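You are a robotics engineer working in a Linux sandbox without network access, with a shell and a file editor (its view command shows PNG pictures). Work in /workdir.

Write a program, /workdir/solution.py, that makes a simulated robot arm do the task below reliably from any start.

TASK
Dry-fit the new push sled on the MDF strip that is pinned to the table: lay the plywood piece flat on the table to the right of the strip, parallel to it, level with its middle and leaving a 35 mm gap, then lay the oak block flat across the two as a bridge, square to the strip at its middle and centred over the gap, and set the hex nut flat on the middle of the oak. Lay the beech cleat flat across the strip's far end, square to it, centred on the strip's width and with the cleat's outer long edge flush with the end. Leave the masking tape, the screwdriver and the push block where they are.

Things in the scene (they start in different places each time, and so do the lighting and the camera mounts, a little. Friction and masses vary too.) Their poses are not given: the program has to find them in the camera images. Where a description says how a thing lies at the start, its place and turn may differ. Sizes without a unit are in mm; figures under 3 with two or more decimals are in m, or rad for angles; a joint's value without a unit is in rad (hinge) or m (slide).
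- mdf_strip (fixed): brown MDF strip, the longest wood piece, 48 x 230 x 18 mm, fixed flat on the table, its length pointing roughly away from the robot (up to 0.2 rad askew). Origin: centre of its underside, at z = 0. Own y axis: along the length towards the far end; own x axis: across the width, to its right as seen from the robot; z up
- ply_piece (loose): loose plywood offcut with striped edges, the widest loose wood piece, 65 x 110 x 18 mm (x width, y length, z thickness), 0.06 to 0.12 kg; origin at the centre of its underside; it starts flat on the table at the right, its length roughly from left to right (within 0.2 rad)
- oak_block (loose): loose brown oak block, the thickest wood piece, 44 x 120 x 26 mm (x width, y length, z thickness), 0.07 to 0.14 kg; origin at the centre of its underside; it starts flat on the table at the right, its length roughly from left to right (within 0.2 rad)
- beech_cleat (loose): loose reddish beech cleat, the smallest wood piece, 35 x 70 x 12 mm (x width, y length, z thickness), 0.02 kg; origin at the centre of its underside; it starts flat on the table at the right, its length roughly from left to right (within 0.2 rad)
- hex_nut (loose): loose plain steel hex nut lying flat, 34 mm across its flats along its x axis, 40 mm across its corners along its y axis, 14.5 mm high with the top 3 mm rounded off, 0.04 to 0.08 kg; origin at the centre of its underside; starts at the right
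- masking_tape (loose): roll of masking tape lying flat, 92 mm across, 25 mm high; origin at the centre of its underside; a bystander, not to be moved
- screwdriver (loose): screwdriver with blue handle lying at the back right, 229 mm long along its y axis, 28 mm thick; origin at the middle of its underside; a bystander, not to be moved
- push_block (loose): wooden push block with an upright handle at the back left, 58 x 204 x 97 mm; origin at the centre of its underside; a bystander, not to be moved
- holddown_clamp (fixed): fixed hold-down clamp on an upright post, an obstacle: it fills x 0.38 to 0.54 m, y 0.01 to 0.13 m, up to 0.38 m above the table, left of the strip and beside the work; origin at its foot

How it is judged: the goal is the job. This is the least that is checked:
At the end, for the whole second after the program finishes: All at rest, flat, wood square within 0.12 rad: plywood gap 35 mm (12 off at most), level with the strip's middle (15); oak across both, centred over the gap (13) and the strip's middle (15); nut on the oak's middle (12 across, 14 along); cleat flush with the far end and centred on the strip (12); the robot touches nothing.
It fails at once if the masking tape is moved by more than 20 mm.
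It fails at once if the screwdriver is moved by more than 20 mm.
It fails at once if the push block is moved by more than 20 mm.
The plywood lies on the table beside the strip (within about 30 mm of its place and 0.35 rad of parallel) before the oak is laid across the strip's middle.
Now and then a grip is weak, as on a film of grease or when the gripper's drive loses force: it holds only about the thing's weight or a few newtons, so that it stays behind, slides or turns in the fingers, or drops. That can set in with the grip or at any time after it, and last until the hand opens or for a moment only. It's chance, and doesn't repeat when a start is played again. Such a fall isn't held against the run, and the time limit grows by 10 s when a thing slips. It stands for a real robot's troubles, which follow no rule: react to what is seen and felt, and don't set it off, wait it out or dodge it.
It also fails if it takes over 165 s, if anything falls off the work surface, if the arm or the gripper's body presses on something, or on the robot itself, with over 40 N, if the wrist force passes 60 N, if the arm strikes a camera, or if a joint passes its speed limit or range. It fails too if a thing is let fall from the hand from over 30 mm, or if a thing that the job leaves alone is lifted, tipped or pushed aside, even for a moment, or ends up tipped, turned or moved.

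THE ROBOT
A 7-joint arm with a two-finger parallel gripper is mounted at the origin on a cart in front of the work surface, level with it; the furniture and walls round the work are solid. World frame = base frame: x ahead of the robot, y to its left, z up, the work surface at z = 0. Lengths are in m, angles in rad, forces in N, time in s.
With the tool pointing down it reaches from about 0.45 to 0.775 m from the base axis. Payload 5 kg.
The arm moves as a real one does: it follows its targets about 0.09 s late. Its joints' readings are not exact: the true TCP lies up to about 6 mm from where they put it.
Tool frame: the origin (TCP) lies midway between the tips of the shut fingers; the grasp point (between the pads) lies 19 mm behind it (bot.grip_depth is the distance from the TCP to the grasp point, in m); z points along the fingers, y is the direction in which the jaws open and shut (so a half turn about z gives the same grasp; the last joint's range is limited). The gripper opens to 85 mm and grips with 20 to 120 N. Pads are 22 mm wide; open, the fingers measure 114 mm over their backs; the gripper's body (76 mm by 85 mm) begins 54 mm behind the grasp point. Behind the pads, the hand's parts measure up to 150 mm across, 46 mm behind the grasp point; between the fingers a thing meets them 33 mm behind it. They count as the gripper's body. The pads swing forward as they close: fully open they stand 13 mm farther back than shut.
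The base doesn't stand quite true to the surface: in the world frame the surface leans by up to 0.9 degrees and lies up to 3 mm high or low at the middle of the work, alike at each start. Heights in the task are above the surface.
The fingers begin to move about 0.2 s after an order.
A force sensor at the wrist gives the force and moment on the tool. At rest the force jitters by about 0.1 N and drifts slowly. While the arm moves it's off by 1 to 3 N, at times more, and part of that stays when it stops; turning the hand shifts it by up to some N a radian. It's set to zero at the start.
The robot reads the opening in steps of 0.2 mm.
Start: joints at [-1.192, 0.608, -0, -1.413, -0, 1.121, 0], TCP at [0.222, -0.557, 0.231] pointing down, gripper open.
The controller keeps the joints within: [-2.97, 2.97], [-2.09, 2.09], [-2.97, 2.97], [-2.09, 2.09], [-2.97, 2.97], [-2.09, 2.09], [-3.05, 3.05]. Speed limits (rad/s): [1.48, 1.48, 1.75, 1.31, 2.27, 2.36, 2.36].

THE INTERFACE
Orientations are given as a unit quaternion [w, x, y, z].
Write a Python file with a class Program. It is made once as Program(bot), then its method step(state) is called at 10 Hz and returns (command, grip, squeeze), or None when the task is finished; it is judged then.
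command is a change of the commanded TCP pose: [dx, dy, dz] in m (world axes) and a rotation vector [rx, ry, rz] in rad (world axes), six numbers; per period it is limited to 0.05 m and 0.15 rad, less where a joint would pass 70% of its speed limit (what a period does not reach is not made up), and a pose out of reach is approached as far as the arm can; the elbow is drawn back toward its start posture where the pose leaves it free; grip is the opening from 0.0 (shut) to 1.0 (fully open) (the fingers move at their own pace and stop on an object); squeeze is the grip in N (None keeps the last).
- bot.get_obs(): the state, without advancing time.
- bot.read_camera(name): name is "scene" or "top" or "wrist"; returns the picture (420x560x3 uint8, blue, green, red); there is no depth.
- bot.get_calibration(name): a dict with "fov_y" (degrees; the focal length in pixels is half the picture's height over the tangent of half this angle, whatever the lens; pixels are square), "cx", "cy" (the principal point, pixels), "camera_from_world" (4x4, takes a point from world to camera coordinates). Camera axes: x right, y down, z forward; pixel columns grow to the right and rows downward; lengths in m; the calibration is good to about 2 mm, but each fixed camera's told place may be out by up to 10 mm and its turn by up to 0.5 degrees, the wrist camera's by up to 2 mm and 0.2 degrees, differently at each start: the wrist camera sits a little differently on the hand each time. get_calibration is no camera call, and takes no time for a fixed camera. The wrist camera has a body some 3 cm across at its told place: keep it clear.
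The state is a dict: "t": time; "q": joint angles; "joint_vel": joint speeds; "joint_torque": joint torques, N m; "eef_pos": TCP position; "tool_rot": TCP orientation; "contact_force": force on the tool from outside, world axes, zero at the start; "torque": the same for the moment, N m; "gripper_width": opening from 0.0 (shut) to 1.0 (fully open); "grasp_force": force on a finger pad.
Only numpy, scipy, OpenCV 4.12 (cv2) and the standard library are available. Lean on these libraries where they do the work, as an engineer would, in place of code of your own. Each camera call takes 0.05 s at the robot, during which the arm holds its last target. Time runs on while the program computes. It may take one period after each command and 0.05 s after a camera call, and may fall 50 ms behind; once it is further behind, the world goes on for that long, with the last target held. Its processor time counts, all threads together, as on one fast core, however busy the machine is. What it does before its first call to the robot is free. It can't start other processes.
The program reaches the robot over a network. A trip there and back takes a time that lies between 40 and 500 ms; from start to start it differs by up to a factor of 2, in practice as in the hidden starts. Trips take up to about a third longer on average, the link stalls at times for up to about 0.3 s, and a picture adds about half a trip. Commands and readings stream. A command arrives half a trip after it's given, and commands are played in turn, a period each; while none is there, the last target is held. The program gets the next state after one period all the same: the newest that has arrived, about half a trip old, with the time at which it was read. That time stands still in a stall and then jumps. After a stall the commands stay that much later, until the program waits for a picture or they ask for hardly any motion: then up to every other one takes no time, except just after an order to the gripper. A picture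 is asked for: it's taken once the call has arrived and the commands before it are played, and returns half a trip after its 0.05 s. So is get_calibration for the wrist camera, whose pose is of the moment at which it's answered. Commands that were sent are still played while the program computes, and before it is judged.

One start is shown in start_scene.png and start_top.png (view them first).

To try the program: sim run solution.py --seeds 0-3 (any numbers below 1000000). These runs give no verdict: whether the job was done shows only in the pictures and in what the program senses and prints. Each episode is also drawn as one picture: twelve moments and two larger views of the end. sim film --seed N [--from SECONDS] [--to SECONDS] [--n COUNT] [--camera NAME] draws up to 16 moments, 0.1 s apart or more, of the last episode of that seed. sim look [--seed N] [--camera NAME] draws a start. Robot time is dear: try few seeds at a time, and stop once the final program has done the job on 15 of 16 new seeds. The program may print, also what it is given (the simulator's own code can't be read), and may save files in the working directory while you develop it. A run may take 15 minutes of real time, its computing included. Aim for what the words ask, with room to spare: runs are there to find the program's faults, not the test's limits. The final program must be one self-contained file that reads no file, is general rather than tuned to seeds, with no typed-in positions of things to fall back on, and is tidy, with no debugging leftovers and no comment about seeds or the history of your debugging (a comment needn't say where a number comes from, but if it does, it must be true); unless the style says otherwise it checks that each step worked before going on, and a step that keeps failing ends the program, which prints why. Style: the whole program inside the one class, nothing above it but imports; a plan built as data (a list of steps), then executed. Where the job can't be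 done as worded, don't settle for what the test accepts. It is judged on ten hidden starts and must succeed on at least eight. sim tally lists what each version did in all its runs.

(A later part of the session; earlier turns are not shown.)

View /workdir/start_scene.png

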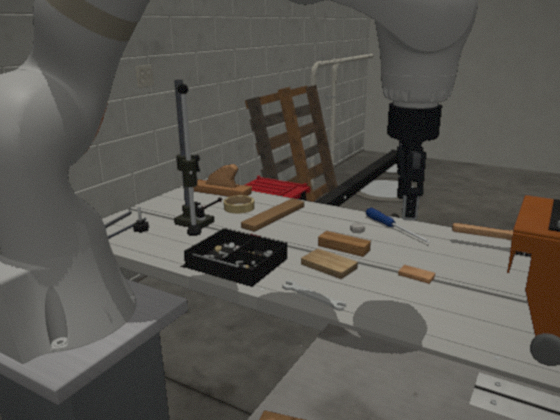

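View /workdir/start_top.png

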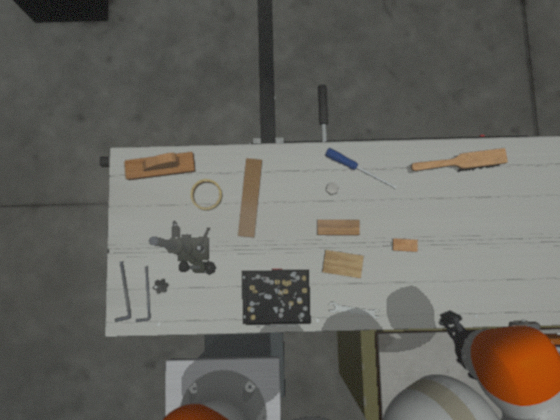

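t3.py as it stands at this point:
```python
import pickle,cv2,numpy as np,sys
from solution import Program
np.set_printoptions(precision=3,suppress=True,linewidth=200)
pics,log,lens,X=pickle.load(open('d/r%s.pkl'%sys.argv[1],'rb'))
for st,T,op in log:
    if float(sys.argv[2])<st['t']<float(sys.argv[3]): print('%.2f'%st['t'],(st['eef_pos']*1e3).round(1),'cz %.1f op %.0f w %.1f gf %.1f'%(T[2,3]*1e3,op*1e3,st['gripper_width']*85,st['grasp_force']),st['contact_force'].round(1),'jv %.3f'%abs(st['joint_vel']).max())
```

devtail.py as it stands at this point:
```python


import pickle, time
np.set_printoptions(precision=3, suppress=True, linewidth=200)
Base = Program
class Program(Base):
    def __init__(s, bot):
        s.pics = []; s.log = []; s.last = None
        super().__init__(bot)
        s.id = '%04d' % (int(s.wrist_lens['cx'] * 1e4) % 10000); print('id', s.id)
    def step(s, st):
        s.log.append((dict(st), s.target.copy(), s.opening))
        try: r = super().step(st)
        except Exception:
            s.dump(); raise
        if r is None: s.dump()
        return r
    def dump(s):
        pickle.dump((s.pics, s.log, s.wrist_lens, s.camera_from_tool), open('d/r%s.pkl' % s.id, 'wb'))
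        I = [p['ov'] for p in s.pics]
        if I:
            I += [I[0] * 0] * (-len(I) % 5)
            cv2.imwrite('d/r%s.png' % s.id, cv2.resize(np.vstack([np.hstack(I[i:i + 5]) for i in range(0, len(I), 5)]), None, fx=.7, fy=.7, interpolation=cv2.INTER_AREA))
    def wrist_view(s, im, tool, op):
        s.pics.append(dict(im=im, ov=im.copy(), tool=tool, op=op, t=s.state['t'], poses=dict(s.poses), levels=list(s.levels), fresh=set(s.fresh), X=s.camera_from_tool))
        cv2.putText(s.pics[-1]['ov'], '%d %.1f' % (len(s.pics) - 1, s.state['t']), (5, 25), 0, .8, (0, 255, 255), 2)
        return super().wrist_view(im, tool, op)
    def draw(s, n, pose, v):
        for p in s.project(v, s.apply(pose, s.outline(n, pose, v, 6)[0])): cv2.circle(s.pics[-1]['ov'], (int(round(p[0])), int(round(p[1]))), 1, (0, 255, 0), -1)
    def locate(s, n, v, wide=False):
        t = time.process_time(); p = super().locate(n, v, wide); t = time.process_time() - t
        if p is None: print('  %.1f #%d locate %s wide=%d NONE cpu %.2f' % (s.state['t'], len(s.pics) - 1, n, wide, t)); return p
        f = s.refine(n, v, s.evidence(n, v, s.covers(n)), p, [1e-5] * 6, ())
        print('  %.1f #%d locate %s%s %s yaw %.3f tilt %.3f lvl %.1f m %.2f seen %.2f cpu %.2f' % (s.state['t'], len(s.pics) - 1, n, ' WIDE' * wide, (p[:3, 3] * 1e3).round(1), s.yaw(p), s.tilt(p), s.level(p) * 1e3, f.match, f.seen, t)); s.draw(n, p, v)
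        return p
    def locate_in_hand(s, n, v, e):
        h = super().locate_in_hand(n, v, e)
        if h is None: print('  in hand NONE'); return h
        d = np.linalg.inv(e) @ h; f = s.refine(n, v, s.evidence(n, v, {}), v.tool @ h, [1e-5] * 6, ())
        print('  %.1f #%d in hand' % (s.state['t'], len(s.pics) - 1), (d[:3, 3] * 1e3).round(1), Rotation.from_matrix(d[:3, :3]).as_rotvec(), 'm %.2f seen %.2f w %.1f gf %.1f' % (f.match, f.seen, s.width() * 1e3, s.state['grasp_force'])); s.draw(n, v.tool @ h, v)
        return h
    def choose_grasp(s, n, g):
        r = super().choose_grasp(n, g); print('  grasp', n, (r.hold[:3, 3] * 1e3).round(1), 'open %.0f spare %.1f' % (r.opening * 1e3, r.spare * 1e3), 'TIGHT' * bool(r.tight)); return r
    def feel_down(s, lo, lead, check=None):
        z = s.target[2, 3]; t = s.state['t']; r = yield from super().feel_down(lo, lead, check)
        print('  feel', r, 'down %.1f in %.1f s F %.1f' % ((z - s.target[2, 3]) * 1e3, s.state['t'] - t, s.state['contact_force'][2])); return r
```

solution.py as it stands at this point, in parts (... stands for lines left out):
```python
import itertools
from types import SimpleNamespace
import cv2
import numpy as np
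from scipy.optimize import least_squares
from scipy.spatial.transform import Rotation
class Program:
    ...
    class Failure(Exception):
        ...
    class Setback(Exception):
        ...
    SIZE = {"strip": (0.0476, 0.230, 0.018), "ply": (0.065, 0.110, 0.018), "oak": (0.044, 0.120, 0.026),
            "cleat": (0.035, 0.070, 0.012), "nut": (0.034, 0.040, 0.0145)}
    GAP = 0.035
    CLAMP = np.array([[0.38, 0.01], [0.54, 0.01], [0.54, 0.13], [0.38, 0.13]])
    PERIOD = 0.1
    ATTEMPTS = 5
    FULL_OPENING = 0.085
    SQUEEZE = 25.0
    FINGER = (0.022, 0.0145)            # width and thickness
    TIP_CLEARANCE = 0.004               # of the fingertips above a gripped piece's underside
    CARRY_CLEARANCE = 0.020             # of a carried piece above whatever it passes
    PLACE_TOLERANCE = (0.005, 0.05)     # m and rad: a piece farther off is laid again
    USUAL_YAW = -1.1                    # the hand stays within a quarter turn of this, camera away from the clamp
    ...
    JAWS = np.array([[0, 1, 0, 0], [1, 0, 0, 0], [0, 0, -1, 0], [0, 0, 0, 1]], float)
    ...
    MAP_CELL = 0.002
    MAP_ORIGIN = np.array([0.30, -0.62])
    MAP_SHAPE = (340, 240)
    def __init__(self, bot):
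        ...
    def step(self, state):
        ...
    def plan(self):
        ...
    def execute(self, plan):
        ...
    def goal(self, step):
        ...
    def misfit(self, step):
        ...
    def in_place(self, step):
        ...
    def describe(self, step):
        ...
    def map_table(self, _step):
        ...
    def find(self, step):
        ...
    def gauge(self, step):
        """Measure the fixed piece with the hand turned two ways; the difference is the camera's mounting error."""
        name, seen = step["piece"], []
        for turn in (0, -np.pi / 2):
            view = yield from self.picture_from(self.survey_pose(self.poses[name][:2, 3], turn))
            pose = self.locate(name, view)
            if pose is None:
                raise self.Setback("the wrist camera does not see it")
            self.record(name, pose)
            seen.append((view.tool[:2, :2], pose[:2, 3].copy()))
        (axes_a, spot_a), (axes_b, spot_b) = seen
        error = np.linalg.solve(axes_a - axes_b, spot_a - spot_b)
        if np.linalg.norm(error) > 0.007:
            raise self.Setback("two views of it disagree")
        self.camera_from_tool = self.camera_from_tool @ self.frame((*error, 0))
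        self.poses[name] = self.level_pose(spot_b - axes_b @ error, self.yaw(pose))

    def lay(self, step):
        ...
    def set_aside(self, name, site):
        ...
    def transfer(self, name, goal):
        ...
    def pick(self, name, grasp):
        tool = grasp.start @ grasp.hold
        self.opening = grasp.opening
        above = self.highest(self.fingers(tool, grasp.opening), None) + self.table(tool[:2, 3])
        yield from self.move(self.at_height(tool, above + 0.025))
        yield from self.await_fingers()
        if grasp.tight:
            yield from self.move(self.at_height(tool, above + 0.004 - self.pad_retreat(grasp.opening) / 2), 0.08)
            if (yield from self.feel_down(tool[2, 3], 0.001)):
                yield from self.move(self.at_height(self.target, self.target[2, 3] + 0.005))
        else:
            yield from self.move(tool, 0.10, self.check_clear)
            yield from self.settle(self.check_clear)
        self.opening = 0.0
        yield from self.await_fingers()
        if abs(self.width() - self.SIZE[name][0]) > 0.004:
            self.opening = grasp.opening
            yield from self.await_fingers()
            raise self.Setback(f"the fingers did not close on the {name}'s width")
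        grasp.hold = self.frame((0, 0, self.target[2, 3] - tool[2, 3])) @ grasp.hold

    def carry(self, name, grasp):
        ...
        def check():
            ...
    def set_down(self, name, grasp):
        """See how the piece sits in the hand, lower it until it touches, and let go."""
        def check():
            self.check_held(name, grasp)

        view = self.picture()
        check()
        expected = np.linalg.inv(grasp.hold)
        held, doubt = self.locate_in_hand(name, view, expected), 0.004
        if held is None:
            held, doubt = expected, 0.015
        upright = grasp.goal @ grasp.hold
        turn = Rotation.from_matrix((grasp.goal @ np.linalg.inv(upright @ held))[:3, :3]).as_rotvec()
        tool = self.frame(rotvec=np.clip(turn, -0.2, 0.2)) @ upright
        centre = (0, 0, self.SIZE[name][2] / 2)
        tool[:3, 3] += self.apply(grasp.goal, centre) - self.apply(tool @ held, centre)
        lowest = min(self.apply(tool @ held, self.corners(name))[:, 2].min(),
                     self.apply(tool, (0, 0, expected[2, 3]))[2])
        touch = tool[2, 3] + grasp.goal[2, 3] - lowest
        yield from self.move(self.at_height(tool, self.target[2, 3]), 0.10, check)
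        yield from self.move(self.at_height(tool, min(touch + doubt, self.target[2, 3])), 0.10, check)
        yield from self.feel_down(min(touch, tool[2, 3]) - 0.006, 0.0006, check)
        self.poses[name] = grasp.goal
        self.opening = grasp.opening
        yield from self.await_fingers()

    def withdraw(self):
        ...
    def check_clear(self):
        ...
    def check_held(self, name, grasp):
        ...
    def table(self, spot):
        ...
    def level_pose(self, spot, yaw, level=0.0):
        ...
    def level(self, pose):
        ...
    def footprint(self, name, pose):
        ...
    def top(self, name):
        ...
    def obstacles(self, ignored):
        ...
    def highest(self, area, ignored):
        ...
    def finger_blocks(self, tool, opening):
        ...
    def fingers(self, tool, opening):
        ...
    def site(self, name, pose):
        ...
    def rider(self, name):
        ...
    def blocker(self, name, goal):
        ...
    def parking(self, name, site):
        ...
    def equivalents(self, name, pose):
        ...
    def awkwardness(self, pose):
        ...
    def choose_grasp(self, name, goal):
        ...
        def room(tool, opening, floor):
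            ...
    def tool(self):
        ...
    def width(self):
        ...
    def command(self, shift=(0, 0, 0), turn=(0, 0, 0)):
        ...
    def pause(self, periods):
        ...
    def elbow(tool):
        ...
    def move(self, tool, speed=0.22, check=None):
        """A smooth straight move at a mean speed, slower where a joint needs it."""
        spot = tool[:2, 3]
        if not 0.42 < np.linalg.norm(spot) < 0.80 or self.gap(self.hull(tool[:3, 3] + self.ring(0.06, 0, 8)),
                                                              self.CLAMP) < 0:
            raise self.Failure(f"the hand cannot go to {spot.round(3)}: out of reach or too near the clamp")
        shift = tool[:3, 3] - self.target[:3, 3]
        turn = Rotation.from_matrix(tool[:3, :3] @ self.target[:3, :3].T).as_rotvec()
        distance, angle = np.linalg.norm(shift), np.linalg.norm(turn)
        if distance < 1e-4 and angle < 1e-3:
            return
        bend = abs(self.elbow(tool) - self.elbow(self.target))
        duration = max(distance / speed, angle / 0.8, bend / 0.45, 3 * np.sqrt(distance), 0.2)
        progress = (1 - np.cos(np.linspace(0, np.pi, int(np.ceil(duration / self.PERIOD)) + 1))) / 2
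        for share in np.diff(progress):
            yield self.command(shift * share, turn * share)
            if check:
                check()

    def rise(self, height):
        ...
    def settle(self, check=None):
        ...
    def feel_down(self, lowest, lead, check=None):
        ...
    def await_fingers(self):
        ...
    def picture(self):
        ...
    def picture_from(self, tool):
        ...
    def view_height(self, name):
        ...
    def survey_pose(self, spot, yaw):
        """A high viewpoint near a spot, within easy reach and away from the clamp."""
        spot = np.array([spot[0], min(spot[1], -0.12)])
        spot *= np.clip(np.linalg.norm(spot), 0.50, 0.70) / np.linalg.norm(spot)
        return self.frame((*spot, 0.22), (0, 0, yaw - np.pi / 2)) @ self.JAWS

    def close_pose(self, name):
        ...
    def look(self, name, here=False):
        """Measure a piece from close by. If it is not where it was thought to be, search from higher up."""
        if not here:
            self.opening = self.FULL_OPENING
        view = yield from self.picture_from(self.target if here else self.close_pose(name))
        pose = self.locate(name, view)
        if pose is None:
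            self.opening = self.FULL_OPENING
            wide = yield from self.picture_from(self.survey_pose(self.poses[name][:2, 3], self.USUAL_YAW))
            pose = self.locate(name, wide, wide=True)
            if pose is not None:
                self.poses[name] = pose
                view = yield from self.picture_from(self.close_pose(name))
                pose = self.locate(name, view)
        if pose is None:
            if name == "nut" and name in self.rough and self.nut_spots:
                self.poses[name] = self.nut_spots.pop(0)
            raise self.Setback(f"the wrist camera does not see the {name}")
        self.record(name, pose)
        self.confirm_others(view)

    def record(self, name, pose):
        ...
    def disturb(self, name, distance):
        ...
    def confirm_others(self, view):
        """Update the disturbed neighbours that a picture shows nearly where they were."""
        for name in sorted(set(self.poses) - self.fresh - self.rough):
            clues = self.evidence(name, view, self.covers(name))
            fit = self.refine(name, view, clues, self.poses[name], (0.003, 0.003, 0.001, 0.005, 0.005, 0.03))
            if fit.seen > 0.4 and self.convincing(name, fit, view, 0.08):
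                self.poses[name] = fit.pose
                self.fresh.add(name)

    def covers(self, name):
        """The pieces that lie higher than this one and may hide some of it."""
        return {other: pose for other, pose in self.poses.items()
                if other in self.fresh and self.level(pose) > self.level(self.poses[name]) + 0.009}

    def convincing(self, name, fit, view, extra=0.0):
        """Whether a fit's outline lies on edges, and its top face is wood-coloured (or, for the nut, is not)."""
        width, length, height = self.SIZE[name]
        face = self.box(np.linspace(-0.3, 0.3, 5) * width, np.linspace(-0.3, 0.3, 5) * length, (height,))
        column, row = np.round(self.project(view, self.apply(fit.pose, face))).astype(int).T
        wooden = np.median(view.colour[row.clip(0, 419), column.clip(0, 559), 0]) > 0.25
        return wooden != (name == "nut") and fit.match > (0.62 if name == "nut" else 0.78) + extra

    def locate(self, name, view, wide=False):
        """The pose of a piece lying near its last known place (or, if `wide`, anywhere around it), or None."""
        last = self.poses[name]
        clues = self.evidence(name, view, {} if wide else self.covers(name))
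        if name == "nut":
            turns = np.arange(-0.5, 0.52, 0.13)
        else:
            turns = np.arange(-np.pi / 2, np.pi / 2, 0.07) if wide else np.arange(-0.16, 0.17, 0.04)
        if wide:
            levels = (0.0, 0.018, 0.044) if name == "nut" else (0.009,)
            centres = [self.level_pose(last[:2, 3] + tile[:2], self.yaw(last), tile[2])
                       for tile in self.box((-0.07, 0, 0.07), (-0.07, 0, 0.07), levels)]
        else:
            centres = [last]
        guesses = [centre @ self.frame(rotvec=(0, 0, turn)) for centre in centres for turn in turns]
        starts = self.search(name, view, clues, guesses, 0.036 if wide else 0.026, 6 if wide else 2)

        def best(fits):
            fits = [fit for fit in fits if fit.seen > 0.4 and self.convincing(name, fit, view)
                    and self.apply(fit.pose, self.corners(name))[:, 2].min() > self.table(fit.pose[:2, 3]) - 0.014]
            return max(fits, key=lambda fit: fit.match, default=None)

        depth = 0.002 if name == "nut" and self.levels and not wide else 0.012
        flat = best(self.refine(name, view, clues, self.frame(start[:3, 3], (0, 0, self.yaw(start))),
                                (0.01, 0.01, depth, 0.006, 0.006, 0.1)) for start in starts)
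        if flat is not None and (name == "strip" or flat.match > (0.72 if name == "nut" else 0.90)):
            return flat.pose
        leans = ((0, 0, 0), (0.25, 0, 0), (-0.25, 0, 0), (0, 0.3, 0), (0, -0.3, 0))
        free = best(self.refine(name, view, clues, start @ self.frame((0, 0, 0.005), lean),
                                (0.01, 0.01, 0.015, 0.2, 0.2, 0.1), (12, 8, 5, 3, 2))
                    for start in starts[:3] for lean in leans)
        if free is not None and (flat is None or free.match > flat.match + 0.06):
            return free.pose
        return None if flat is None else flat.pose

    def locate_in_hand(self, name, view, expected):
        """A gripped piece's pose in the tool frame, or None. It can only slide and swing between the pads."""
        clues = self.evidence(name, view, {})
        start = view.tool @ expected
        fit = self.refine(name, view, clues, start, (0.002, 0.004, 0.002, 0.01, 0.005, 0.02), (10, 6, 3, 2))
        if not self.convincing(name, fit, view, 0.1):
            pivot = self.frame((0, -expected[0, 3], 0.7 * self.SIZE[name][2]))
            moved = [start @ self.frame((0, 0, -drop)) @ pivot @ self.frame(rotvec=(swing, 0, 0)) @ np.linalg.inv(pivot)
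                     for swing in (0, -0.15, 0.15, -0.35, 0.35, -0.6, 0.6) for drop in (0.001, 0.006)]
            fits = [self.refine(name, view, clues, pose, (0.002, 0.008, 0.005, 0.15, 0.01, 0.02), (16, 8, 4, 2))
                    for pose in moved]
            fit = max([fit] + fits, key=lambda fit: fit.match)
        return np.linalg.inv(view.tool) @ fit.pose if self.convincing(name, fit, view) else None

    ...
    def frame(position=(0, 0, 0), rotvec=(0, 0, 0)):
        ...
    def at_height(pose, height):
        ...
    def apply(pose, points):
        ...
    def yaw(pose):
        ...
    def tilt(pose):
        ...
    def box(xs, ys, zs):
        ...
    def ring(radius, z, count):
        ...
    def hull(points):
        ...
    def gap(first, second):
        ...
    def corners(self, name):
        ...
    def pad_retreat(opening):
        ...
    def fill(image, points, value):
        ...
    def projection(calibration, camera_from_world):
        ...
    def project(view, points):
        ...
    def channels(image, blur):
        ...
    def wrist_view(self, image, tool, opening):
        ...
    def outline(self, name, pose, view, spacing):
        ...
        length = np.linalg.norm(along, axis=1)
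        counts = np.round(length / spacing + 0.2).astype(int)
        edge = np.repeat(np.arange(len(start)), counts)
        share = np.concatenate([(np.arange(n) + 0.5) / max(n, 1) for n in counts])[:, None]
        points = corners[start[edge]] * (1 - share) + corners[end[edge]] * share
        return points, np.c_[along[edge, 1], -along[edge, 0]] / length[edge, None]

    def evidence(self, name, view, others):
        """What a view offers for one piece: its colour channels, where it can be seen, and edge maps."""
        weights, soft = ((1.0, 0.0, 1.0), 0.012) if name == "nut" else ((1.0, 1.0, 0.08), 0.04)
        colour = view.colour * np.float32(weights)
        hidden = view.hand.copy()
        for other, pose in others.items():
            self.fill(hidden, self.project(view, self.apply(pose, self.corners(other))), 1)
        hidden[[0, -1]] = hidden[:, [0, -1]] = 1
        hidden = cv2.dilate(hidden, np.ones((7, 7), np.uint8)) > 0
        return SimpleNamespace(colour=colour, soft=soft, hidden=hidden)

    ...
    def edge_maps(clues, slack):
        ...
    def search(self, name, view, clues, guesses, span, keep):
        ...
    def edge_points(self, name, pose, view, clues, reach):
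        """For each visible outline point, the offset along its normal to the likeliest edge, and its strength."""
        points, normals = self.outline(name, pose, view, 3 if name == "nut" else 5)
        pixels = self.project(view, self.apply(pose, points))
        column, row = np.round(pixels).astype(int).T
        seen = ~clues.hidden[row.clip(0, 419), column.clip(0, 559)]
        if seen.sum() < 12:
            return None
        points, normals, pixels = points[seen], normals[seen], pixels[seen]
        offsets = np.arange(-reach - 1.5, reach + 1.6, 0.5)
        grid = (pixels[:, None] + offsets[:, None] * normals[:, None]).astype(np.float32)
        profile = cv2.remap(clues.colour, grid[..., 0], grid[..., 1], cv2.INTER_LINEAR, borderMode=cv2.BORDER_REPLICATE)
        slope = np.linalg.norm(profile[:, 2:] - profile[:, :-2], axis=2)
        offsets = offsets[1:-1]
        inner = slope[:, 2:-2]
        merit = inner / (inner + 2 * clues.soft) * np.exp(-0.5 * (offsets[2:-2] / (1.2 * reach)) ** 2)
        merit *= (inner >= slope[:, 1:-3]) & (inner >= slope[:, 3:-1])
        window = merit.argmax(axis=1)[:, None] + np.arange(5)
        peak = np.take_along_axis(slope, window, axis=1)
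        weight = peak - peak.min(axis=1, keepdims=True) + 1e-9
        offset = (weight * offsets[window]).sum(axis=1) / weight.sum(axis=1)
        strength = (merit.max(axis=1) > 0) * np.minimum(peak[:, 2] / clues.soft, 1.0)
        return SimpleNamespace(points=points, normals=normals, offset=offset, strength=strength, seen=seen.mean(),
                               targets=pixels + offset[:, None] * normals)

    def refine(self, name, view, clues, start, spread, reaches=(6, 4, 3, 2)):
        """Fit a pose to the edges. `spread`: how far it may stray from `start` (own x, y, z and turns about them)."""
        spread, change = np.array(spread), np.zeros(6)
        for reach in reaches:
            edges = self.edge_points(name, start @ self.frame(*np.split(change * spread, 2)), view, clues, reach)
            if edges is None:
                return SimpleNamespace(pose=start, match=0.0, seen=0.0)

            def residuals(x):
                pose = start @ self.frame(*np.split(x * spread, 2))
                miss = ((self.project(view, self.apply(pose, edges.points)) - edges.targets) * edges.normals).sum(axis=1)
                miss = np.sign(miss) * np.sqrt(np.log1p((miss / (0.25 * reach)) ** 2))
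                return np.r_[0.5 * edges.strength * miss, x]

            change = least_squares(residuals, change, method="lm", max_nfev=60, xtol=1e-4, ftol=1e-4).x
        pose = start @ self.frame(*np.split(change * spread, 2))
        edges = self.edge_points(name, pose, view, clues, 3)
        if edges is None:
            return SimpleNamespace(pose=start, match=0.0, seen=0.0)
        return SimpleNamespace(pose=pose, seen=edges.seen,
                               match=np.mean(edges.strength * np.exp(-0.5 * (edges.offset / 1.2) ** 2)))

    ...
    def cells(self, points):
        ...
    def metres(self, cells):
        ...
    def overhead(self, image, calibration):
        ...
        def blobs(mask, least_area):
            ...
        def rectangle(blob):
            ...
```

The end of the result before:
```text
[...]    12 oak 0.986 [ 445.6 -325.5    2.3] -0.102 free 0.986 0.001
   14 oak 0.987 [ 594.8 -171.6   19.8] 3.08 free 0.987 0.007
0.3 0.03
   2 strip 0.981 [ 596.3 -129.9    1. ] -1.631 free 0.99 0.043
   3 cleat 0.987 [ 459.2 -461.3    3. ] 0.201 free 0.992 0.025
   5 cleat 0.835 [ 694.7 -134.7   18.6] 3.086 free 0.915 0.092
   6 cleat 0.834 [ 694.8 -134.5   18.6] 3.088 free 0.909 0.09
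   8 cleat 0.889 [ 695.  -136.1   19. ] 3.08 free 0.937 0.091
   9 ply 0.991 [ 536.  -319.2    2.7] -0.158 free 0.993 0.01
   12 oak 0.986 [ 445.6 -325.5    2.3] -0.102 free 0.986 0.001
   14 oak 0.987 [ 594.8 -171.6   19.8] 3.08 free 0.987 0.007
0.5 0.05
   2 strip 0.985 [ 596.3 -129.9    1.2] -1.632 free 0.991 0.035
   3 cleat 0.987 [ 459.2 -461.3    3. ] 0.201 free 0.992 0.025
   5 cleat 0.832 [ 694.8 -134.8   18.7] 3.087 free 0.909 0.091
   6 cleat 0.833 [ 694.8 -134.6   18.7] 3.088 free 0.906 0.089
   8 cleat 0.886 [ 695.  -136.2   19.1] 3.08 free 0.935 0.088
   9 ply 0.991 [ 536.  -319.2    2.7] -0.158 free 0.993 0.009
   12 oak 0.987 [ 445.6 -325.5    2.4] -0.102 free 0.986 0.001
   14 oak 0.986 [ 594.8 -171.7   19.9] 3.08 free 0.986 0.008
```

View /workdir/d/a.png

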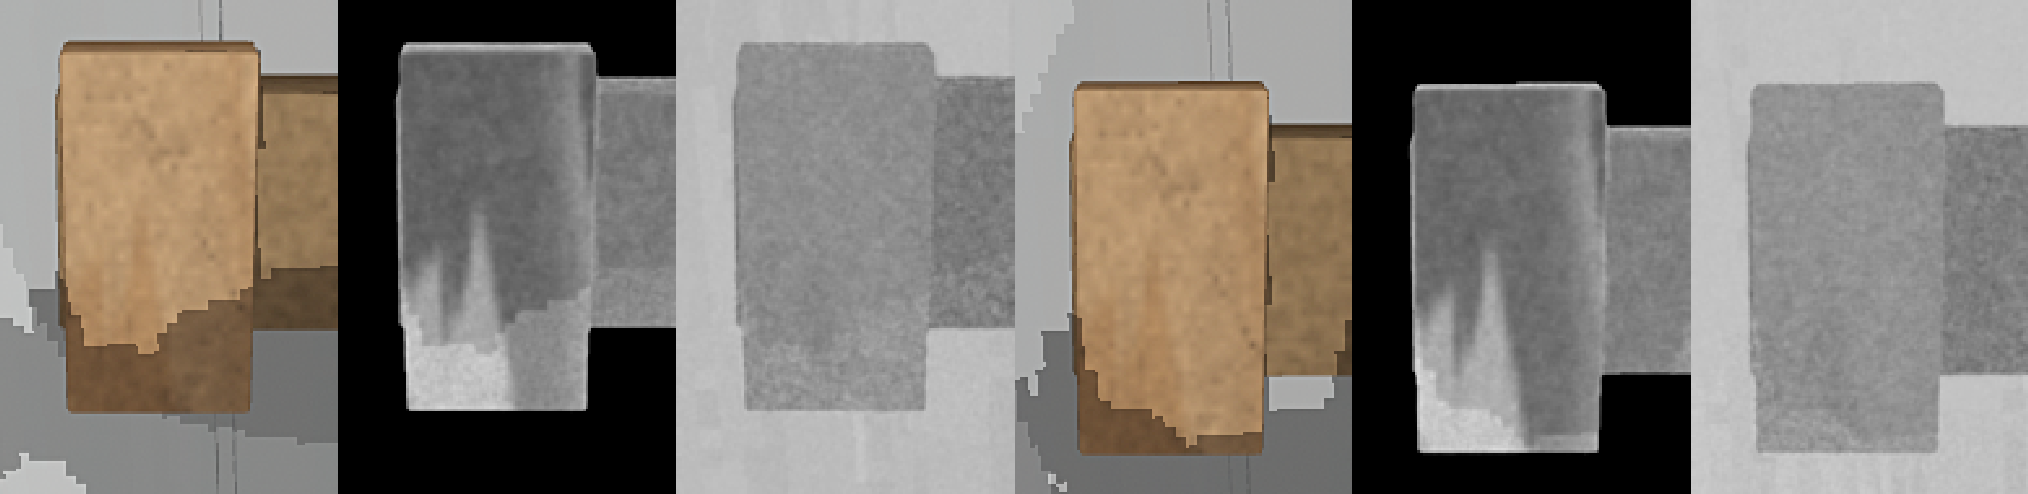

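```bash
cd /workdir; python3 - <<'E'
s=open('solution.py').read()
def rep(a,b):
    global s
    assert s.count(a)==1,a
    s=s.replace(a,b)
rep("((1.0, 1.0, 0.08), 0.04)","((1.0, 1.0, 0.25), 0.04)")
rep("""        inner = slope[:, 2:-2]
        merit = inner / (inner + 2 * clues.soft) * np.exp(-0.5 * (offsets[2:-2] / (1.2 * reach)) ** 2)
        merit *= (inner >= slope[:, 1:-3]) & (inner >= slope[:, 3:-1])
""","""        inner = slope[:, 2:-2] * (slope[:, 2:-2] >= np.maximum(slope[:, 1:-3], slope[:, 3:-1]))
        merit = inner / (inner + 2 * clues.soft) * np.exp(-0.5 * (offsets[2:-2] / (1.2 * reach)) ** 2)
        support = np.minimum(inner / clues.soft, 1.0) ** 2 * np.exp(-0.5 * (offsets[2:-2] / 1.3) ** 2)
""")
rep("""        return SimpleNamespace(points=points, normals=normals, offset=offset, strength=strength, seen=seen.mean(),
                               targets=pixels + offset[:, None] * normals)""","""        return SimpleNamespace(points=points, normals=normals, targets=pixels + offset[:, None] * normals,
                               strength=strength, seen=seen.mean(), match=support.max(axis=1).mean())""")
rep('''"""For each visible outline point, the offset along its normal to the likeliest edge, and its strength."""''','''"""The likeliest edge along the normal of each visible outline point, and how well the outline matches."""''')
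rep("""        return SimpleNamespace(pose=pose, seen=edges.seen,
                               match=np.mean(edges.strength * np.exp(-0.5 * (edges.offset / 1.2) ** 2)))""","""        return SimpleNamespace(pose=pose, match=edges.match, seen=edges.seen)""")
rep("""        if free is not None and (flat is None or free.match > flat.match + 0.06):
            return free.pose
        return None if flat is None else flat.pose
""","""        if flat is None or free is None:
            return getattr(flat or free, "pose", None)
        leaning = self.tilt(free.pose) * self.SIZE[name][1] > 0.010 and free.match > flat.match + 0.06
        return free.pose if leaning else flat.pose
""")
rep("""            fit = max([fit] + fits, key=lambda fit: fit.match)
""","""            fit = max([fit] + fits, key=lambda other: other.match + 0.05 * (other is fit))
""")
rep("""        spot = np.array([spot[0], min(spot[1], -0.12)])
        spot *= np.clip(np.linalg.norm(spot), 0.50, 0.70) / np.linalg.norm(spot)
        return self.frame((*spot, 0.22), (0, 0, yaw - np.pi / 2)) @ self.JAWS""","""        spot = np.array([spot[0], min(spot[1], -0.075)])
        spot *= np.clip(np.linalg.norm(spot), 0.50, 0.70) / np.linalg.norm(spot)
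        return self.frame((*spot, 0.255), (0, 0, yaw - np.pi / 2)) @ self.JAWS""")
rep("""        for turn in (0, -np.pi / 2):
            view = yield from self.picture_from(self.survey_pose(self.poses[name][:2, 3], turn))
""","""        along = self.yaw(self.poses[name]) + np.pi / 2
        for ahead, yaw in ((0.03, along), (0.0, along - np.pi / 2)):        # both ends have to be in each picture
            view = yield from self.picture_from(self.survey_pose(self.poses[name][:2, 3] + (ahead, 0), yaw))
""")
rep("""        if not 0.42 < np.linalg.norm(spot) < 0.80 or self.gap(self.hull(tool[:3, 3] + self.ring(0.06, 0, 8)),
                                                              self.CLAMP) < 0:""","""        hand = self.hull(self.apply(tool, self.box((-0.038, 0.038), (-0.06, 0.06), (0,))))
        if not 0.42 < np.linalg.norm(spot) < 0.80 or self.gap(hand, self.CLAMP) < -0.01:""")
rep("self.locate_in_hand(name, view, expected), 0.004","self.locate_in_hand(name, view, expected), 0.005")
rep("""        if abs(self.width() - self.SIZE[name][0]) > 0.004:
            self.opening = grasp.opening
            yield from self.await_fingers()
            raise self.Setback(f"the fingers did not close on the {name}'s width")
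""","""        width, force = self.width(), self.state["grasp_force"]
        if abs(width - self.SIZE[name][0]) > 0.004 or force < self.SQUEEZE / 2:
            self.opening = grasp.opening
            yield from self.await_fingers()
            raise self.Setback(f"poor grip on the {name} ({width * 1000:.0f} mm, {force:.0f} N)")
""")
open('solution.py','w').write(s)
s=open('devtail.py').read()
rep("int(s.wrist_lens['cx'] * 1e4)","int(s.camera_from_tool[0, 3] * 1e9)")
open('devtail.py','w').write(s)
E
cat > t5.py <<'E'
import pickle,cv2,numpy as np,sys,time
from solution import Program
pics,log,lens,X=pickle.load(open(sys.argv[1],'rb'))
P=Program.__new__(Program);P.wrist_lens=lens
rng=np.random.default_rng(0)
def setup(i):
    p=pics[i];P.camera_from_tool=p['X'];P.poses=dict(p['poses']);P.levels=p['levels'];P.fresh=p['fresh'];return P.wrist_view(p['im'],p['tool'],p['op'])
for i,n in [(0,'nut'),(3,'cleat'),(5,'cleat'),(6,'cleat'),(8,'cleat'),(14,'oak'),(15,'nut'),(17,'nut')]:
    v=setup(i);P.poses[n]=P.frame(P.poses[n][:3,3],(0,0,P.yaw(P.poses[n])));q=P.locate(n,v);f=P.refine(n,v,P.evidence(n,v,{}),q,[1e-5]*6,());print(i,n,round(f.match,2),round(P.tilt(q),3),(q[:3,3]*1e3).round(1))
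print('wide search for every piece in every picture')
for i in range(1,len(pics)):
  out=[]
  for n in ('cleat','ply','oak','nut'):
    v=setup(i);true=pics[min(i+1,len(pics)-1)]['poses'][n];P.poses[n]=P.level_pose(v.tool[:2,3]+rng.uniform(-.02,.02,2),rng.uniform(-3,3));t=time.time()
    q=P.locate(n,v,True);t=time.time()-t
    if q is None: out.append('%s - %.1fs'%(n,t));continue
    f=P.refine(n,v,P.evidence(n,v,{}),q,[1e-5]*6,());out.append('%s err %.0f m %.2f s %.2f %.1fs'%(n,np.linalg.norm(q[:3,3]-true[:3,3])*1e3,f.match,f.seen,t))
  print(i,' | '.join(out))
E
OMP_NUM_THREADS=1 python3 t5.py d/s27.pkl
```

```text
0 nut 0.93 0.001 [ 676.3 -239.3    4. ]
3 cleat 0.97 0.002 [ 459.2 -461.3    2.9]
5 cleat 0.93 0.001 [ 694.7 -134.8   18.7]
6 cleat 0.92 0.001 [ 694.8 -134.5   18.6]
8 cleat 0.91 0.001 [ 695.  -136.1   19. ]
14 oak 0.98 0.001 [ 594.8 -171.6   19.8]
15 nut 0.94 0.002 [ 677.7 -239.2    3.2]
17 nut 0.92 0.001 [ 594.7 -171.7   46.8]
wide search for every piece in every picture
1 cleat - 0.7s | ply - 0.9s | oak err 283 m 0.90 s 0.85 0.8s | nut err 30 m 0.73 s 1.00 0.5s
2 cleat - 0.6s | ply - 0.9s | oak err 224 m 0.85 s 1.00 0.8s | nut - 0.7s
3 cleat err 0 m 0.97 s 1.00 0.6s | ply - 1.2s | oak - 1.3s | nut - 1.0s
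4 cleat - 0.9s | ply - 1.3s | oak err 282 m 0.80 s 0.53 1.3s | nut err 131 m 0.71 s 1.00 1.1s
5 cleat err 4 m 0.93 s 1.00 0.6s | ply err 210 m 0.90 s 0.52 1.1s | oak err 257 m 0.96 s 0.69 0.9s | nut - 1.0s
6 cleat err 5 m 0.93 s 1.00 0.6s | ply - 1.1s | oak err 258 m 0.96 s 0.80 0.9s | nut - 1.0s
7 cleat - 0.8s | ply - 1.3s | oak err 282 m 0.82 s 0.47 1.3s | nut err 127 m 0.74 s 0.84 1.2s
8 cleat err 0 m 0.91 s 1.00 0.6s | ply err 214 m 0.85 s 0.53 1.1s | oak err 257 m 0.94 s 0.62 0.9s | nut - 0.9s
9 cleat - 0.8s | ply err 0 m 0.98 s 1.00 0.9s | oak err 4 m 0.96 s 0.86 1.0s | nut err 118 m 0.74 s 1.00 1.0s
10 cleat - 0.9s | ply - 1.4s | oak - 1.4s | nut err 4 m 0.88 s 0.70 0.7s
11 cleat - 0.8s | ply err 0 m 0.98 s 1.00 0.9s | oak err 261 m 0.98 s 0.84 0.9s | nut err 5 m 0.90 s 0.95 0.7s
12 cleat err 334 m 0.81 s 1.00 0.8s | ply - 1.1s | oak err 0 m 0.97 s 1.00 0.9s | nut err 201 m 0.63 s 1.00 0.9s
13 cleat - 0.9s | ply - 1.3s | oak - 1.2s | nut err 2 m 0.91 s 1.00 0.7s
14 cleat err 7 m 0.97 s 0.52 0.5s | ply err 0 m 0.87 s 1.00 1.0s | oak err 0 m 0.98 s 1.00 0.8s | nut err 1 m 0.90 s 1.00 0.6s
15 cleat err 21 m 0.83 s 0.61 0.8s | ply err 2 m 0.92 s 0.65 1.1s | oak err 69 m 0.87 s 0.47 1.1s | nut err 0 m 0.94 s 1.00 0.7s
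16 cleat err 1 m 0.78 s 0.58 0.9s | ply err 1 m 0.83 s 0.70 1.3s | oak err 2 m 0.83 s 0.63 1.4s | nut err 14 m 0.70 s 0.66 1.1s
17 cleat err 1 m 0.97 s 0.75 0.6s | ply err 1 m 0.86 s 0.85 1.0s | oak err 2 m 0.92 s 0.88 0.9s | nut err 1 m 0.92 s 1.00 0.8s
```

```bash
cd /workdir; python3 - <<'E'
s=open('solution.py').read()
def rep(a,b):
    global s
    assert s.count(a)==1,a
    s=s.replace(a,b)
rep('''    def evidence(self, name, view, others):
        """What a view offers for one piece: its colour channels, where it can be seen, and edge maps."""''','''    def evidence(self, name, view, covers=(), known=()):
        """A view's colours, weighted for one piece, and the pixels that say nothing about that piece.

        These are the hand, the pieces in `covers`, and the outlines of the pieces in `known`.
        """''')
rep("""        for other, pose in others.items():
            self.fill(hidden, self.project(view, self.apply(pose, self.corners(other))), 1)
""","""        for other in (*covers, *known):
            pixels = self.project(view, self.apply(self.poses[other], self.corners(other)))
            cv2.drawContours(hidden, [cv2.convexHull(np.round(pixels).astype(np.int32))], 0, 1,
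                             cv2.FILLED if other in covers else 2)
""")
rep("self.evidence(name, view, {})","self.evidence(name, view)")
rep("""        return {other: pose for other, pose in self.poses.items()
                if other in self.fresh and self.level(pose) > self.level(self.poses[name]) + 0.009}""","""        return [other for other, pose in self.poses.items() if self.level(pose) > self.level(self.poses[name]) + 0.009]""")
rep("""fit.match > (0.62 if name == "nut" else 0.78) + extra""","fit.match > match")
rep("def convincing(self, name, fit, view, extra=0.0):","def convincing(self, name, fit, view, match=0.78):")
rep("self.convincing(name, fit, view, 0.08)","self.convincing(name, fit, view, 0.85)")
rep("self.convincing(name, fit, view, 0.1)","self.convincing(name, fit, view, 0.88)")
rep("""(name == "strip" or flat.match > (0.72 if name == "nut" else 0.90)):""","""(name == "strip" or flat.match > 0.90):""")
rep('''    def locate(self, name, view, wide=False):
        """The pose of a piece lying near its last known place (or, if `wide`, anywhere around it), or None."""
        last = self.poses[name]
        clues = self.evidence(name, view, {} if wide else self.covers(name))
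''','''    def locate(self, name, view, wide=0):
        """The pose of a piece near its last known one, or None. `wide`: rings of tiles to search all round it."""
        last = self.poses[name]
        if wide:
            clues = self.evidence(name, view, known=[other for other in self.poses if other != name])
        else:
            clues = self.evidence(name, view, covers=self.covers(name))
''')
rep("""            centres = [self.level_pose(last[:2, 3] + tile[:2], self.yaw(last), tile[2])
                       for tile in self.box((-0.07, 0, 0.07), (-0.07, 0, 0.07), levels)]""","""            tiles = 0.07 * np.arange(-wide, wide + 1)
            centres = [self.level_pose(last[:2, 3] + tile[:2], self.yaw(last), tile[2])
                       for tile in self.box(tiles, tiles, levels)]""")
rep("""            fits = [fit for fit in fits if fit.seen > 0.4 and self.convincing(name, fit, view)
                    and self.apply(fit.pose, self.corners(name))[:, 2].min() > self.table(fit.pose[:2, 3]) - 0.014]
""","""            fits = [fit for fit in fits
                    if fit.seen > 0.5 and self.convincing(name, fit, view) and self.supported(name, fit.pose)]
""")
rep('''    def locate(self, name''','''    def supported(self, name, pose):
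        """Whether a pose is neither sunk into the table nor floating."""
        bottom = self.apply(pose, self.corners(name))[:, 2].min() - self.table(pose[:2, 3])
        return -0.016 < bottom < self.highest(self.footprint(name, pose), name) + 0.016

    def locate(self, name''')
rep("""            wide = yield from self.picture_from(self.survey_pose(self.poses[name][:2, 3], self.USUAL_YAW))
            pose = self.locate(name, wide, wide=True)
""","""            view = yield from self.picture_from(self.survey_pose(self.poses[name][:2, 3], self.USUAL_YAW))
            pose = self.locate(name, view, wide=1)
            if pose is None:
                pose = self.locate(name, view, wide=2)
""")
rep("sorted(set(self.poses) - self.fresh - self.rough)","sorted(set(self.poses) - self.fresh - self.rough, key=self.top, reverse=True)")
open('solution.py','w').write(s)
E
OMP_NUM_THREADS=1 python3 t5.py d/s27.pkl
cat > inject.py <<'E'


Dev = Program
class Program(Dev):
    """opens the fingers a little once per piece, part of the way along the carry"""
    def __init__(s, bot):
        super().__init__(bot); s.rng = np.random.default_rng(int(s.id)); s.at = {n: s.rng.uniform(.25, .97) for n in DROP}; s.k = 0
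    def check_held(s, name, grasp):
        a, b = grasp.start[:2, 3], grasp.goal[:2, 3]
        if name in s.at and np.linalg.norm(s.target[:2, 3] - a) > s.at[name] * np.linalg.norm(b - a):
            print('  INJECT', name, '%.2f' % s.at.pop(name), s.state['t']); s.k = 2; s.w = s.SIZE[name][0] + .012
        super().check_held(name, grasp)
    def command(s, *a):
        c, g, q = super().command(*a)
        if s.k: s.k -= 1; g = s.w / .085
        return c, g, q
E
cat > inj.sh <<'E'
(cat solution.py devtail.py; echo "DROP='$2'.split(',')"; cat inject.py) > inj.py; sim run inj.py --seeds $1
E
sh inj.sh 13 cleat,ply,oak,nut
```

```text
seed 13: ran (86.98 s, 5.37 s of it while the program computed)
  peaks (forces smoothed over 0.04 s; joint_speed as a share of its limit): {'wrist_N': 18.78, 'joint_speed': 0.49}
  printed:
    id 9298
      2.7 #0 locate nut [ 455.6 -492.4    6.6] yaw 0.094 tilt 0.003 lvl 6.6 m 0.91 seen 1.00 cpu 0.10
      5.4 #1 locate strip [ 552.7 -153.2    3.9] yaw -1.530 tilt 0.001 lvl 3.9 m 0.98 seen 1.00 cpu 0.07
      8.0 #2 locate strip [ 551.9 -151.7    2.7] yaw -1.532 tilt 0.002 lvl -1.2 m 0.98 seen 1.00 cpu 0.10
      10.1 #3 locate cleat [ 598.4 -252.2    3.4] yaw 0.110 tilt 0.002 lvl 0.1 m 0.98 seen 1.00 cpu 0.05
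      grasp cleat [0. 0. 3.] open 50 spare 7.0 
      INJECT cleat 0.81 13.6583
    14.4 s, lay cleat: the cleat slipped from the fingers
      17.2 #5 locate cleat [ 647.5 -150.6   21.8] yaw -3.102 tilt 0.023 lvl 18.5 m 0.91 seen 1.00 cpu 0.26
      19.5 #6 locate ply [ 500.2 -333.2    4.5] yaw -0.214 tilt 0.003 lvl 1.1 m 0.98 seen 1.00 cpu 0.07
      grasp ply [ 0.   0.  -2.4] open 80 spare 7.0 
      INJECT ply 0.32 23.5
    24.4 s, lay ply: the ply slipped from the fingers
      27.9 #7 locate ply [ 523.8 -294.5    4. ] yaw -2.512 tilt 0.011 lvl 0.0 m 0.98 seen 1.00 cpu 0.30
      grasp ply [ 0.   0.  -2.4] open 80 spare 7.0 
      33.1 #8 in hand [-1.   0.4  0.6] [0.005 0.    0.   ] m 0.99 seen 0.45 w 64.1 gf 27.8
      feel True down 4.6 in 2.8 s F 12.0
      38.7 #9 locate ply [ 556.6 -243.3    4. ] yaw -1.531 tilt 0.001 lvl 0.4 m 0.98 seen 1.00 cpu 0.06
      41.6 #10 locate oak [ 385.7 -348.3    4.3] yaw 0.007 tilt 0.001 lvl -0.1 m 0.98 seen 1.00 cpu 0.06
      grasp oak [0.  0.  1.9] open 59 spare 7.0 
      INJECT oak 0.95 46.075
    46.8 s, lay oak: the oak slipped from the fingers
      50.8 #12 locate ply [ 556.3 -243.6    4. ] yaw -1.530 tilt 0.001 lvl 0.2 m 0.85 seen 1.00 cpu 0.18
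      53.6 #13 locate oak [ 543.  -193.9   21.7] yaw -3.097 tilt 0.001 lvl 18.1 m 0.98 seen 1.00 cpu 0.06
      grasp oak [0.  0.  1.9] open 59 spare 7.0 
      57.4 #14 in hand [-0.9  0.2  0. ] [0.008 0.    0.   ] m 0.97 seen 0.40 w 43.3 gf 25.6
      feel True down -0.2 in 0.6 s F 18.3
      60.8 #15 locate oak [ 554.2 -193.7   21.5] yaw -3.102 tilt 0.001 lvl 17.9 m 0.98 seen 1.00 cpu 0.06
      63.1 #16 locate nut [ 456.7 -492.8    6.7] yaw 0.092 tilt 0.002 lvl 2.1 m 0.91 seen 1.00 cpu 0.07
      grasp nut [0.  0.  3.1] open 49 spare 7.0 
      INJECT nut 0.83 67.4833
    68.5 s, lay nut: the nut slipped from the fingers
      72.5 #18 locate ply [ 556.3 -243.6    4.1] yaw -1.529 tilt 0.002 lvl 0.3 m 0.97 seen 0.84 cpu 0.06
      75.0 #19 locate nut wide=0 NONE cpu 0.24
      77.1 #20 locate nut wide=1 NONE cpu 0.64
      77.1 #20 locate nut WIDE WIDE [380.6 -80.8  19.1] yaw 2.901 tilt 0.001 lvl 15.6 m 0.82 seen 1.00 cpu 1.21
      81.2 #21 locate nut wide=0 NONE cpu 0.25
    81.2 s, lay nut: the wrist camera does not see the nut
      82.6 #22 locate nut wide=0 NONE cpu 0.25
      84.7 #23 locate nut WIDE [410.9  24.7  19.2] yaw 2.422 tilt 0.261 lvl 15.9 m 0.80 seen 1.00 cpu 0.59
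    stopped at 84.5 s: the hand cannot go to [0.449 0.027]: out of reach or too near the clamp
seed 13 drawn, picture: /workdir/pics/film_8_13.png
1 run
Traceback (most recent call last):
  File "/workdir/t5.py", line 9, in <module>
    v=setup(i);P.poses[n]=P.frame(P.poses[n][:3,3],(0,0,P.yaw(P.poses[n])));q=P.locate(n,v);f=P.refine(n,v,P.evidence(n,v,{}),q,[1e-5]*6,());print(i,n,round(f.match,2),round(P.tilt(q),3),(q[:3,3]*1e3).round(1))
                                                                              ~~~~~~~~^^^^^
  File "/workdir/solution.py", line 629, in locate
    flat = best(self.refine(name, view, clues, self.frame(start[:3, 3], (0, 0, self.yaw(start))),
  File "/workdir/solution.py", line 625, in best
    if fit.seen > 0.5 and self.convincing(name, fit, view) and self.supported(name, fit.pose)]
                                                               ~~~~~~~~~~~~~~^^^^^^^^^^^^^^^^
  File "/workdir/solution.py", line 600, in supported
    return -0.016 < bottom < self.highest(self.footprint(name, pose), name) + 0.016
                             ~~~~~~~~~~~~^^^^^^^^^^^^^^^^^^^^^^^^^^^^^^^^^^
  File "/workdir/solution.py", line 317, in highest
    return max([height for outline, height in self.obstacles(ignored) if self.gap(area, outline) < 0.008],
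                                              ~~~~~~~~~~~~~~^^^^^^^^^
  File "/workdir/solution.py", line 313, in obstacles
    return self.clutter + [(self.footprint(name, pose), self.top(name))
           ^^^^^^^^^^^^
AttributeError: 'Program' object has no attribute 'clutter'
```

View /workdir/d/r9298.png

```bash
cd /workdir; python3 t3.py 9298 57 59.5;  sim film --seed 13 --from 67.4 --to 69 --n 12 --camera wrist
```

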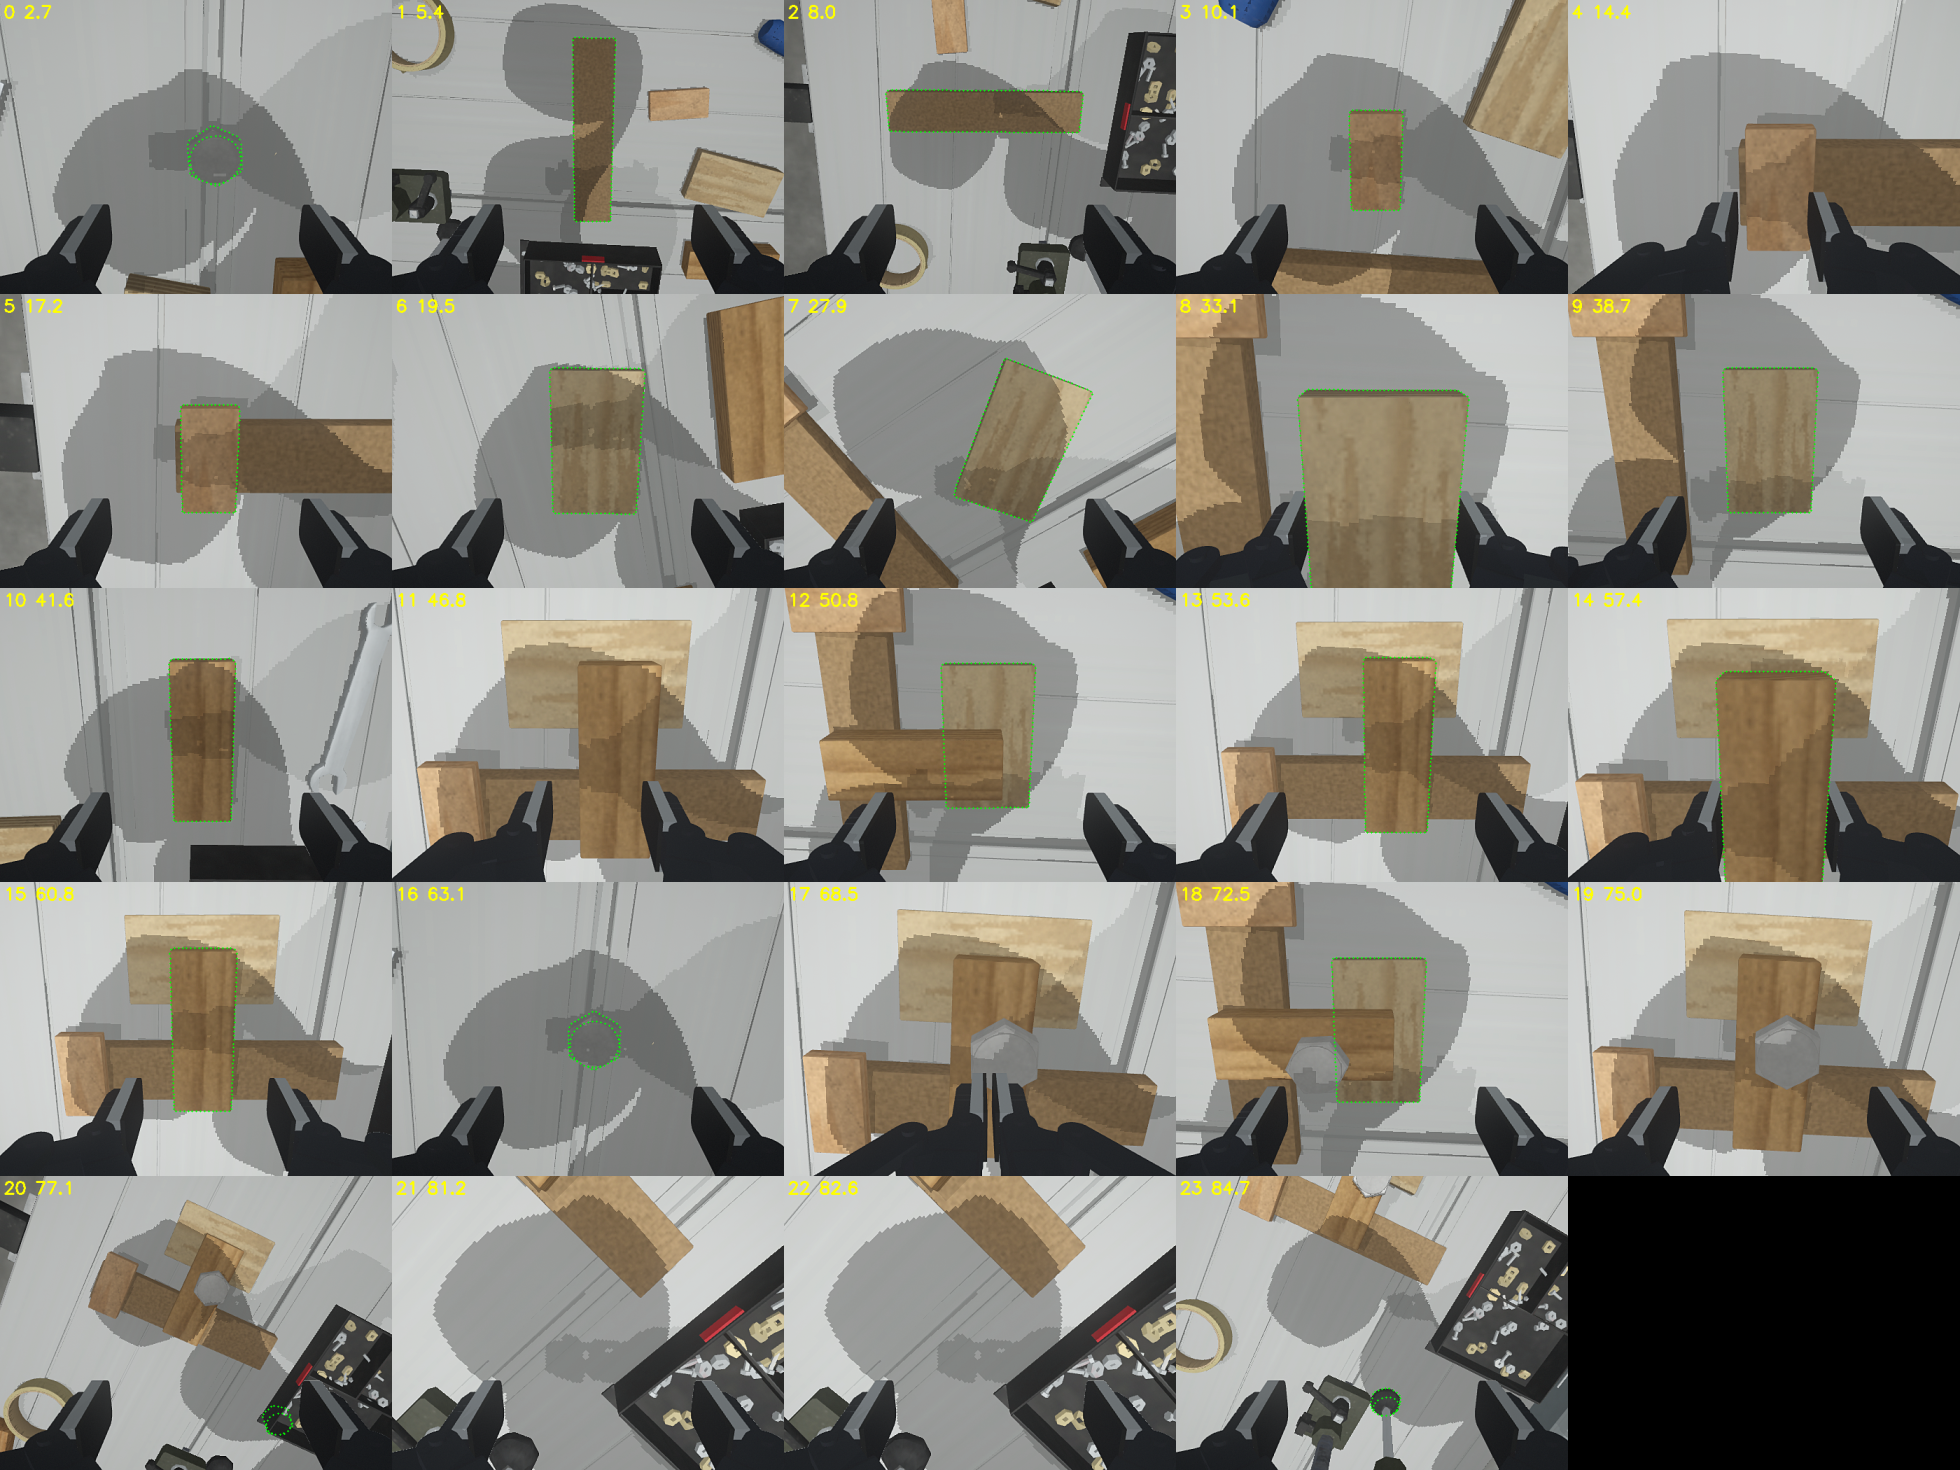

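```text
57.03 [ 554.3 -193.3   56.8] cz 56.8 op 0 w 43.3 gf 25.6 [ 0.9  0.4 -0.8] jv 0.028
57.13 [ 554.6 -193.3   56.8] cz 56.8 op 0 w 43.3 gf 25.6 [ 0.4  0.5 -0.6] jv 0.017
57.47 [ 554.6 -193.3   56.8] cz 56.8 op 0 w 43.3 gf 25.6 [ 0.4  0.5 -0.7] jv 0.002
57.57 [ 554.5 -193.2   56.8] cz 56.8 op 0 w 43.3 gf 25.6 [ 0.7  0.7 -1. ] jv 0.034
57.67 [ 554.1 -193.2   56.8] cz 54.9 op 0 w 43.3 gf 25.6 [ 0.3  0.3 -0.9] jv 0.047
57.77 [ 553.9 -193.2   56.5] cz 49.7 op 0 w 43.7 gf 12.0 [ 0.3  0.  -0.3] jv 0.022
57.87 [ 553.8 -193.2   54.4] cz 42.6 op 0 w 43.1 gf 33.4 [0.6 0.4 0.2] jv 0.065
57.97 [ 553.8 -193.2   49.5] cz 35.5 op 0 w 43.1 gf 33.4 [ 0.2 -0.4 -0.9] jv 0.106
58.07 [ 553.8 -193.2   42.7] cz 30.4 op 0 w 43.1 gf 33.4 [ 0.4  0.  -0.9] jv 0.127
58.17 [ 553.7 -193.2   35.9] cz 28.5 op 0 w 43.1 gf 33.4 [ 0.3  0.5 -1.2] jv 0.106
58.27 [ 553.7 -193.1   30.9] cz 28.5 op 0 w 43.1 gf 33.4 [ 0.3 -0.  -1.1] jv 0.061
58.37 [ 553.7 -193.1   28.8] cz 28.5 op 0 w 43.1 gf 34.4 [-0.3  1.1  5.5] jv 0.015
58.47 [ 553.8 -193.2   28.7] cz 28.5 op 0 w 43.1 gf 34.7 [-1.4  1.3  9.2] jv 0.012
58.57 [ 553.9 -193.2   28.7] cz 28.2 op 0 w 43.1 gf 34.7 [-1.4  1.2  8.7] jv 0.011
58.67 [ 553.9 -193.2   28.7] cz 28.1 op 0 w 43.1 gf 35.0 [-1.9  1.4 11. ] jv 0.009
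58.77 [ 553.9 -193.2   28.6] cz 28.7 op 0 w 43.1 gf 35.8 [-3.2  2.2 18.3] jv 0.010
58.87 [ 553.9 -193.2   28.6] cz 28.7 op 59 w 43.1 gf 35.3 [-2.5  1.9 14.1] jv 0.010
58.97 [ 553.9 -193.2   28.8] cz 28.7 op 59 w 43.1 gf 34.3 [-0.4  0.6  5.9] jv 0.010
59.07 [ 553.9 -193.2   28.8] cz 28.7 op 59 w 43.1 gf 34.3 [-0.4  0.4  5.6] jv 0.008
59.17 [ 553.8 -193.2   28.7] cz 28.7 op 59 w 52.6 gf 0.0 [0.2 0.2 0.1] jv 0.010
59.27 [ 553.8 -193.2   28.7] cz 28.7 op 59 w 59.0 gf 0.0 [0.4 0.1 0.1] jv 0.009
59.37 [ 553.8 -193.2   28.7] cz 30.9 op 59 w 59.0 gf 0.0 [ 0.3  0.4 -0.2] jv 0.007
59.47 [ 553.7 -193.2   29. ] cz 37.5 op 59 w 59.0 gf 0.0 [ 0.4  0.5 -0.5] jv 0.023
picture: /workdir/pics/part_0_13.png
```

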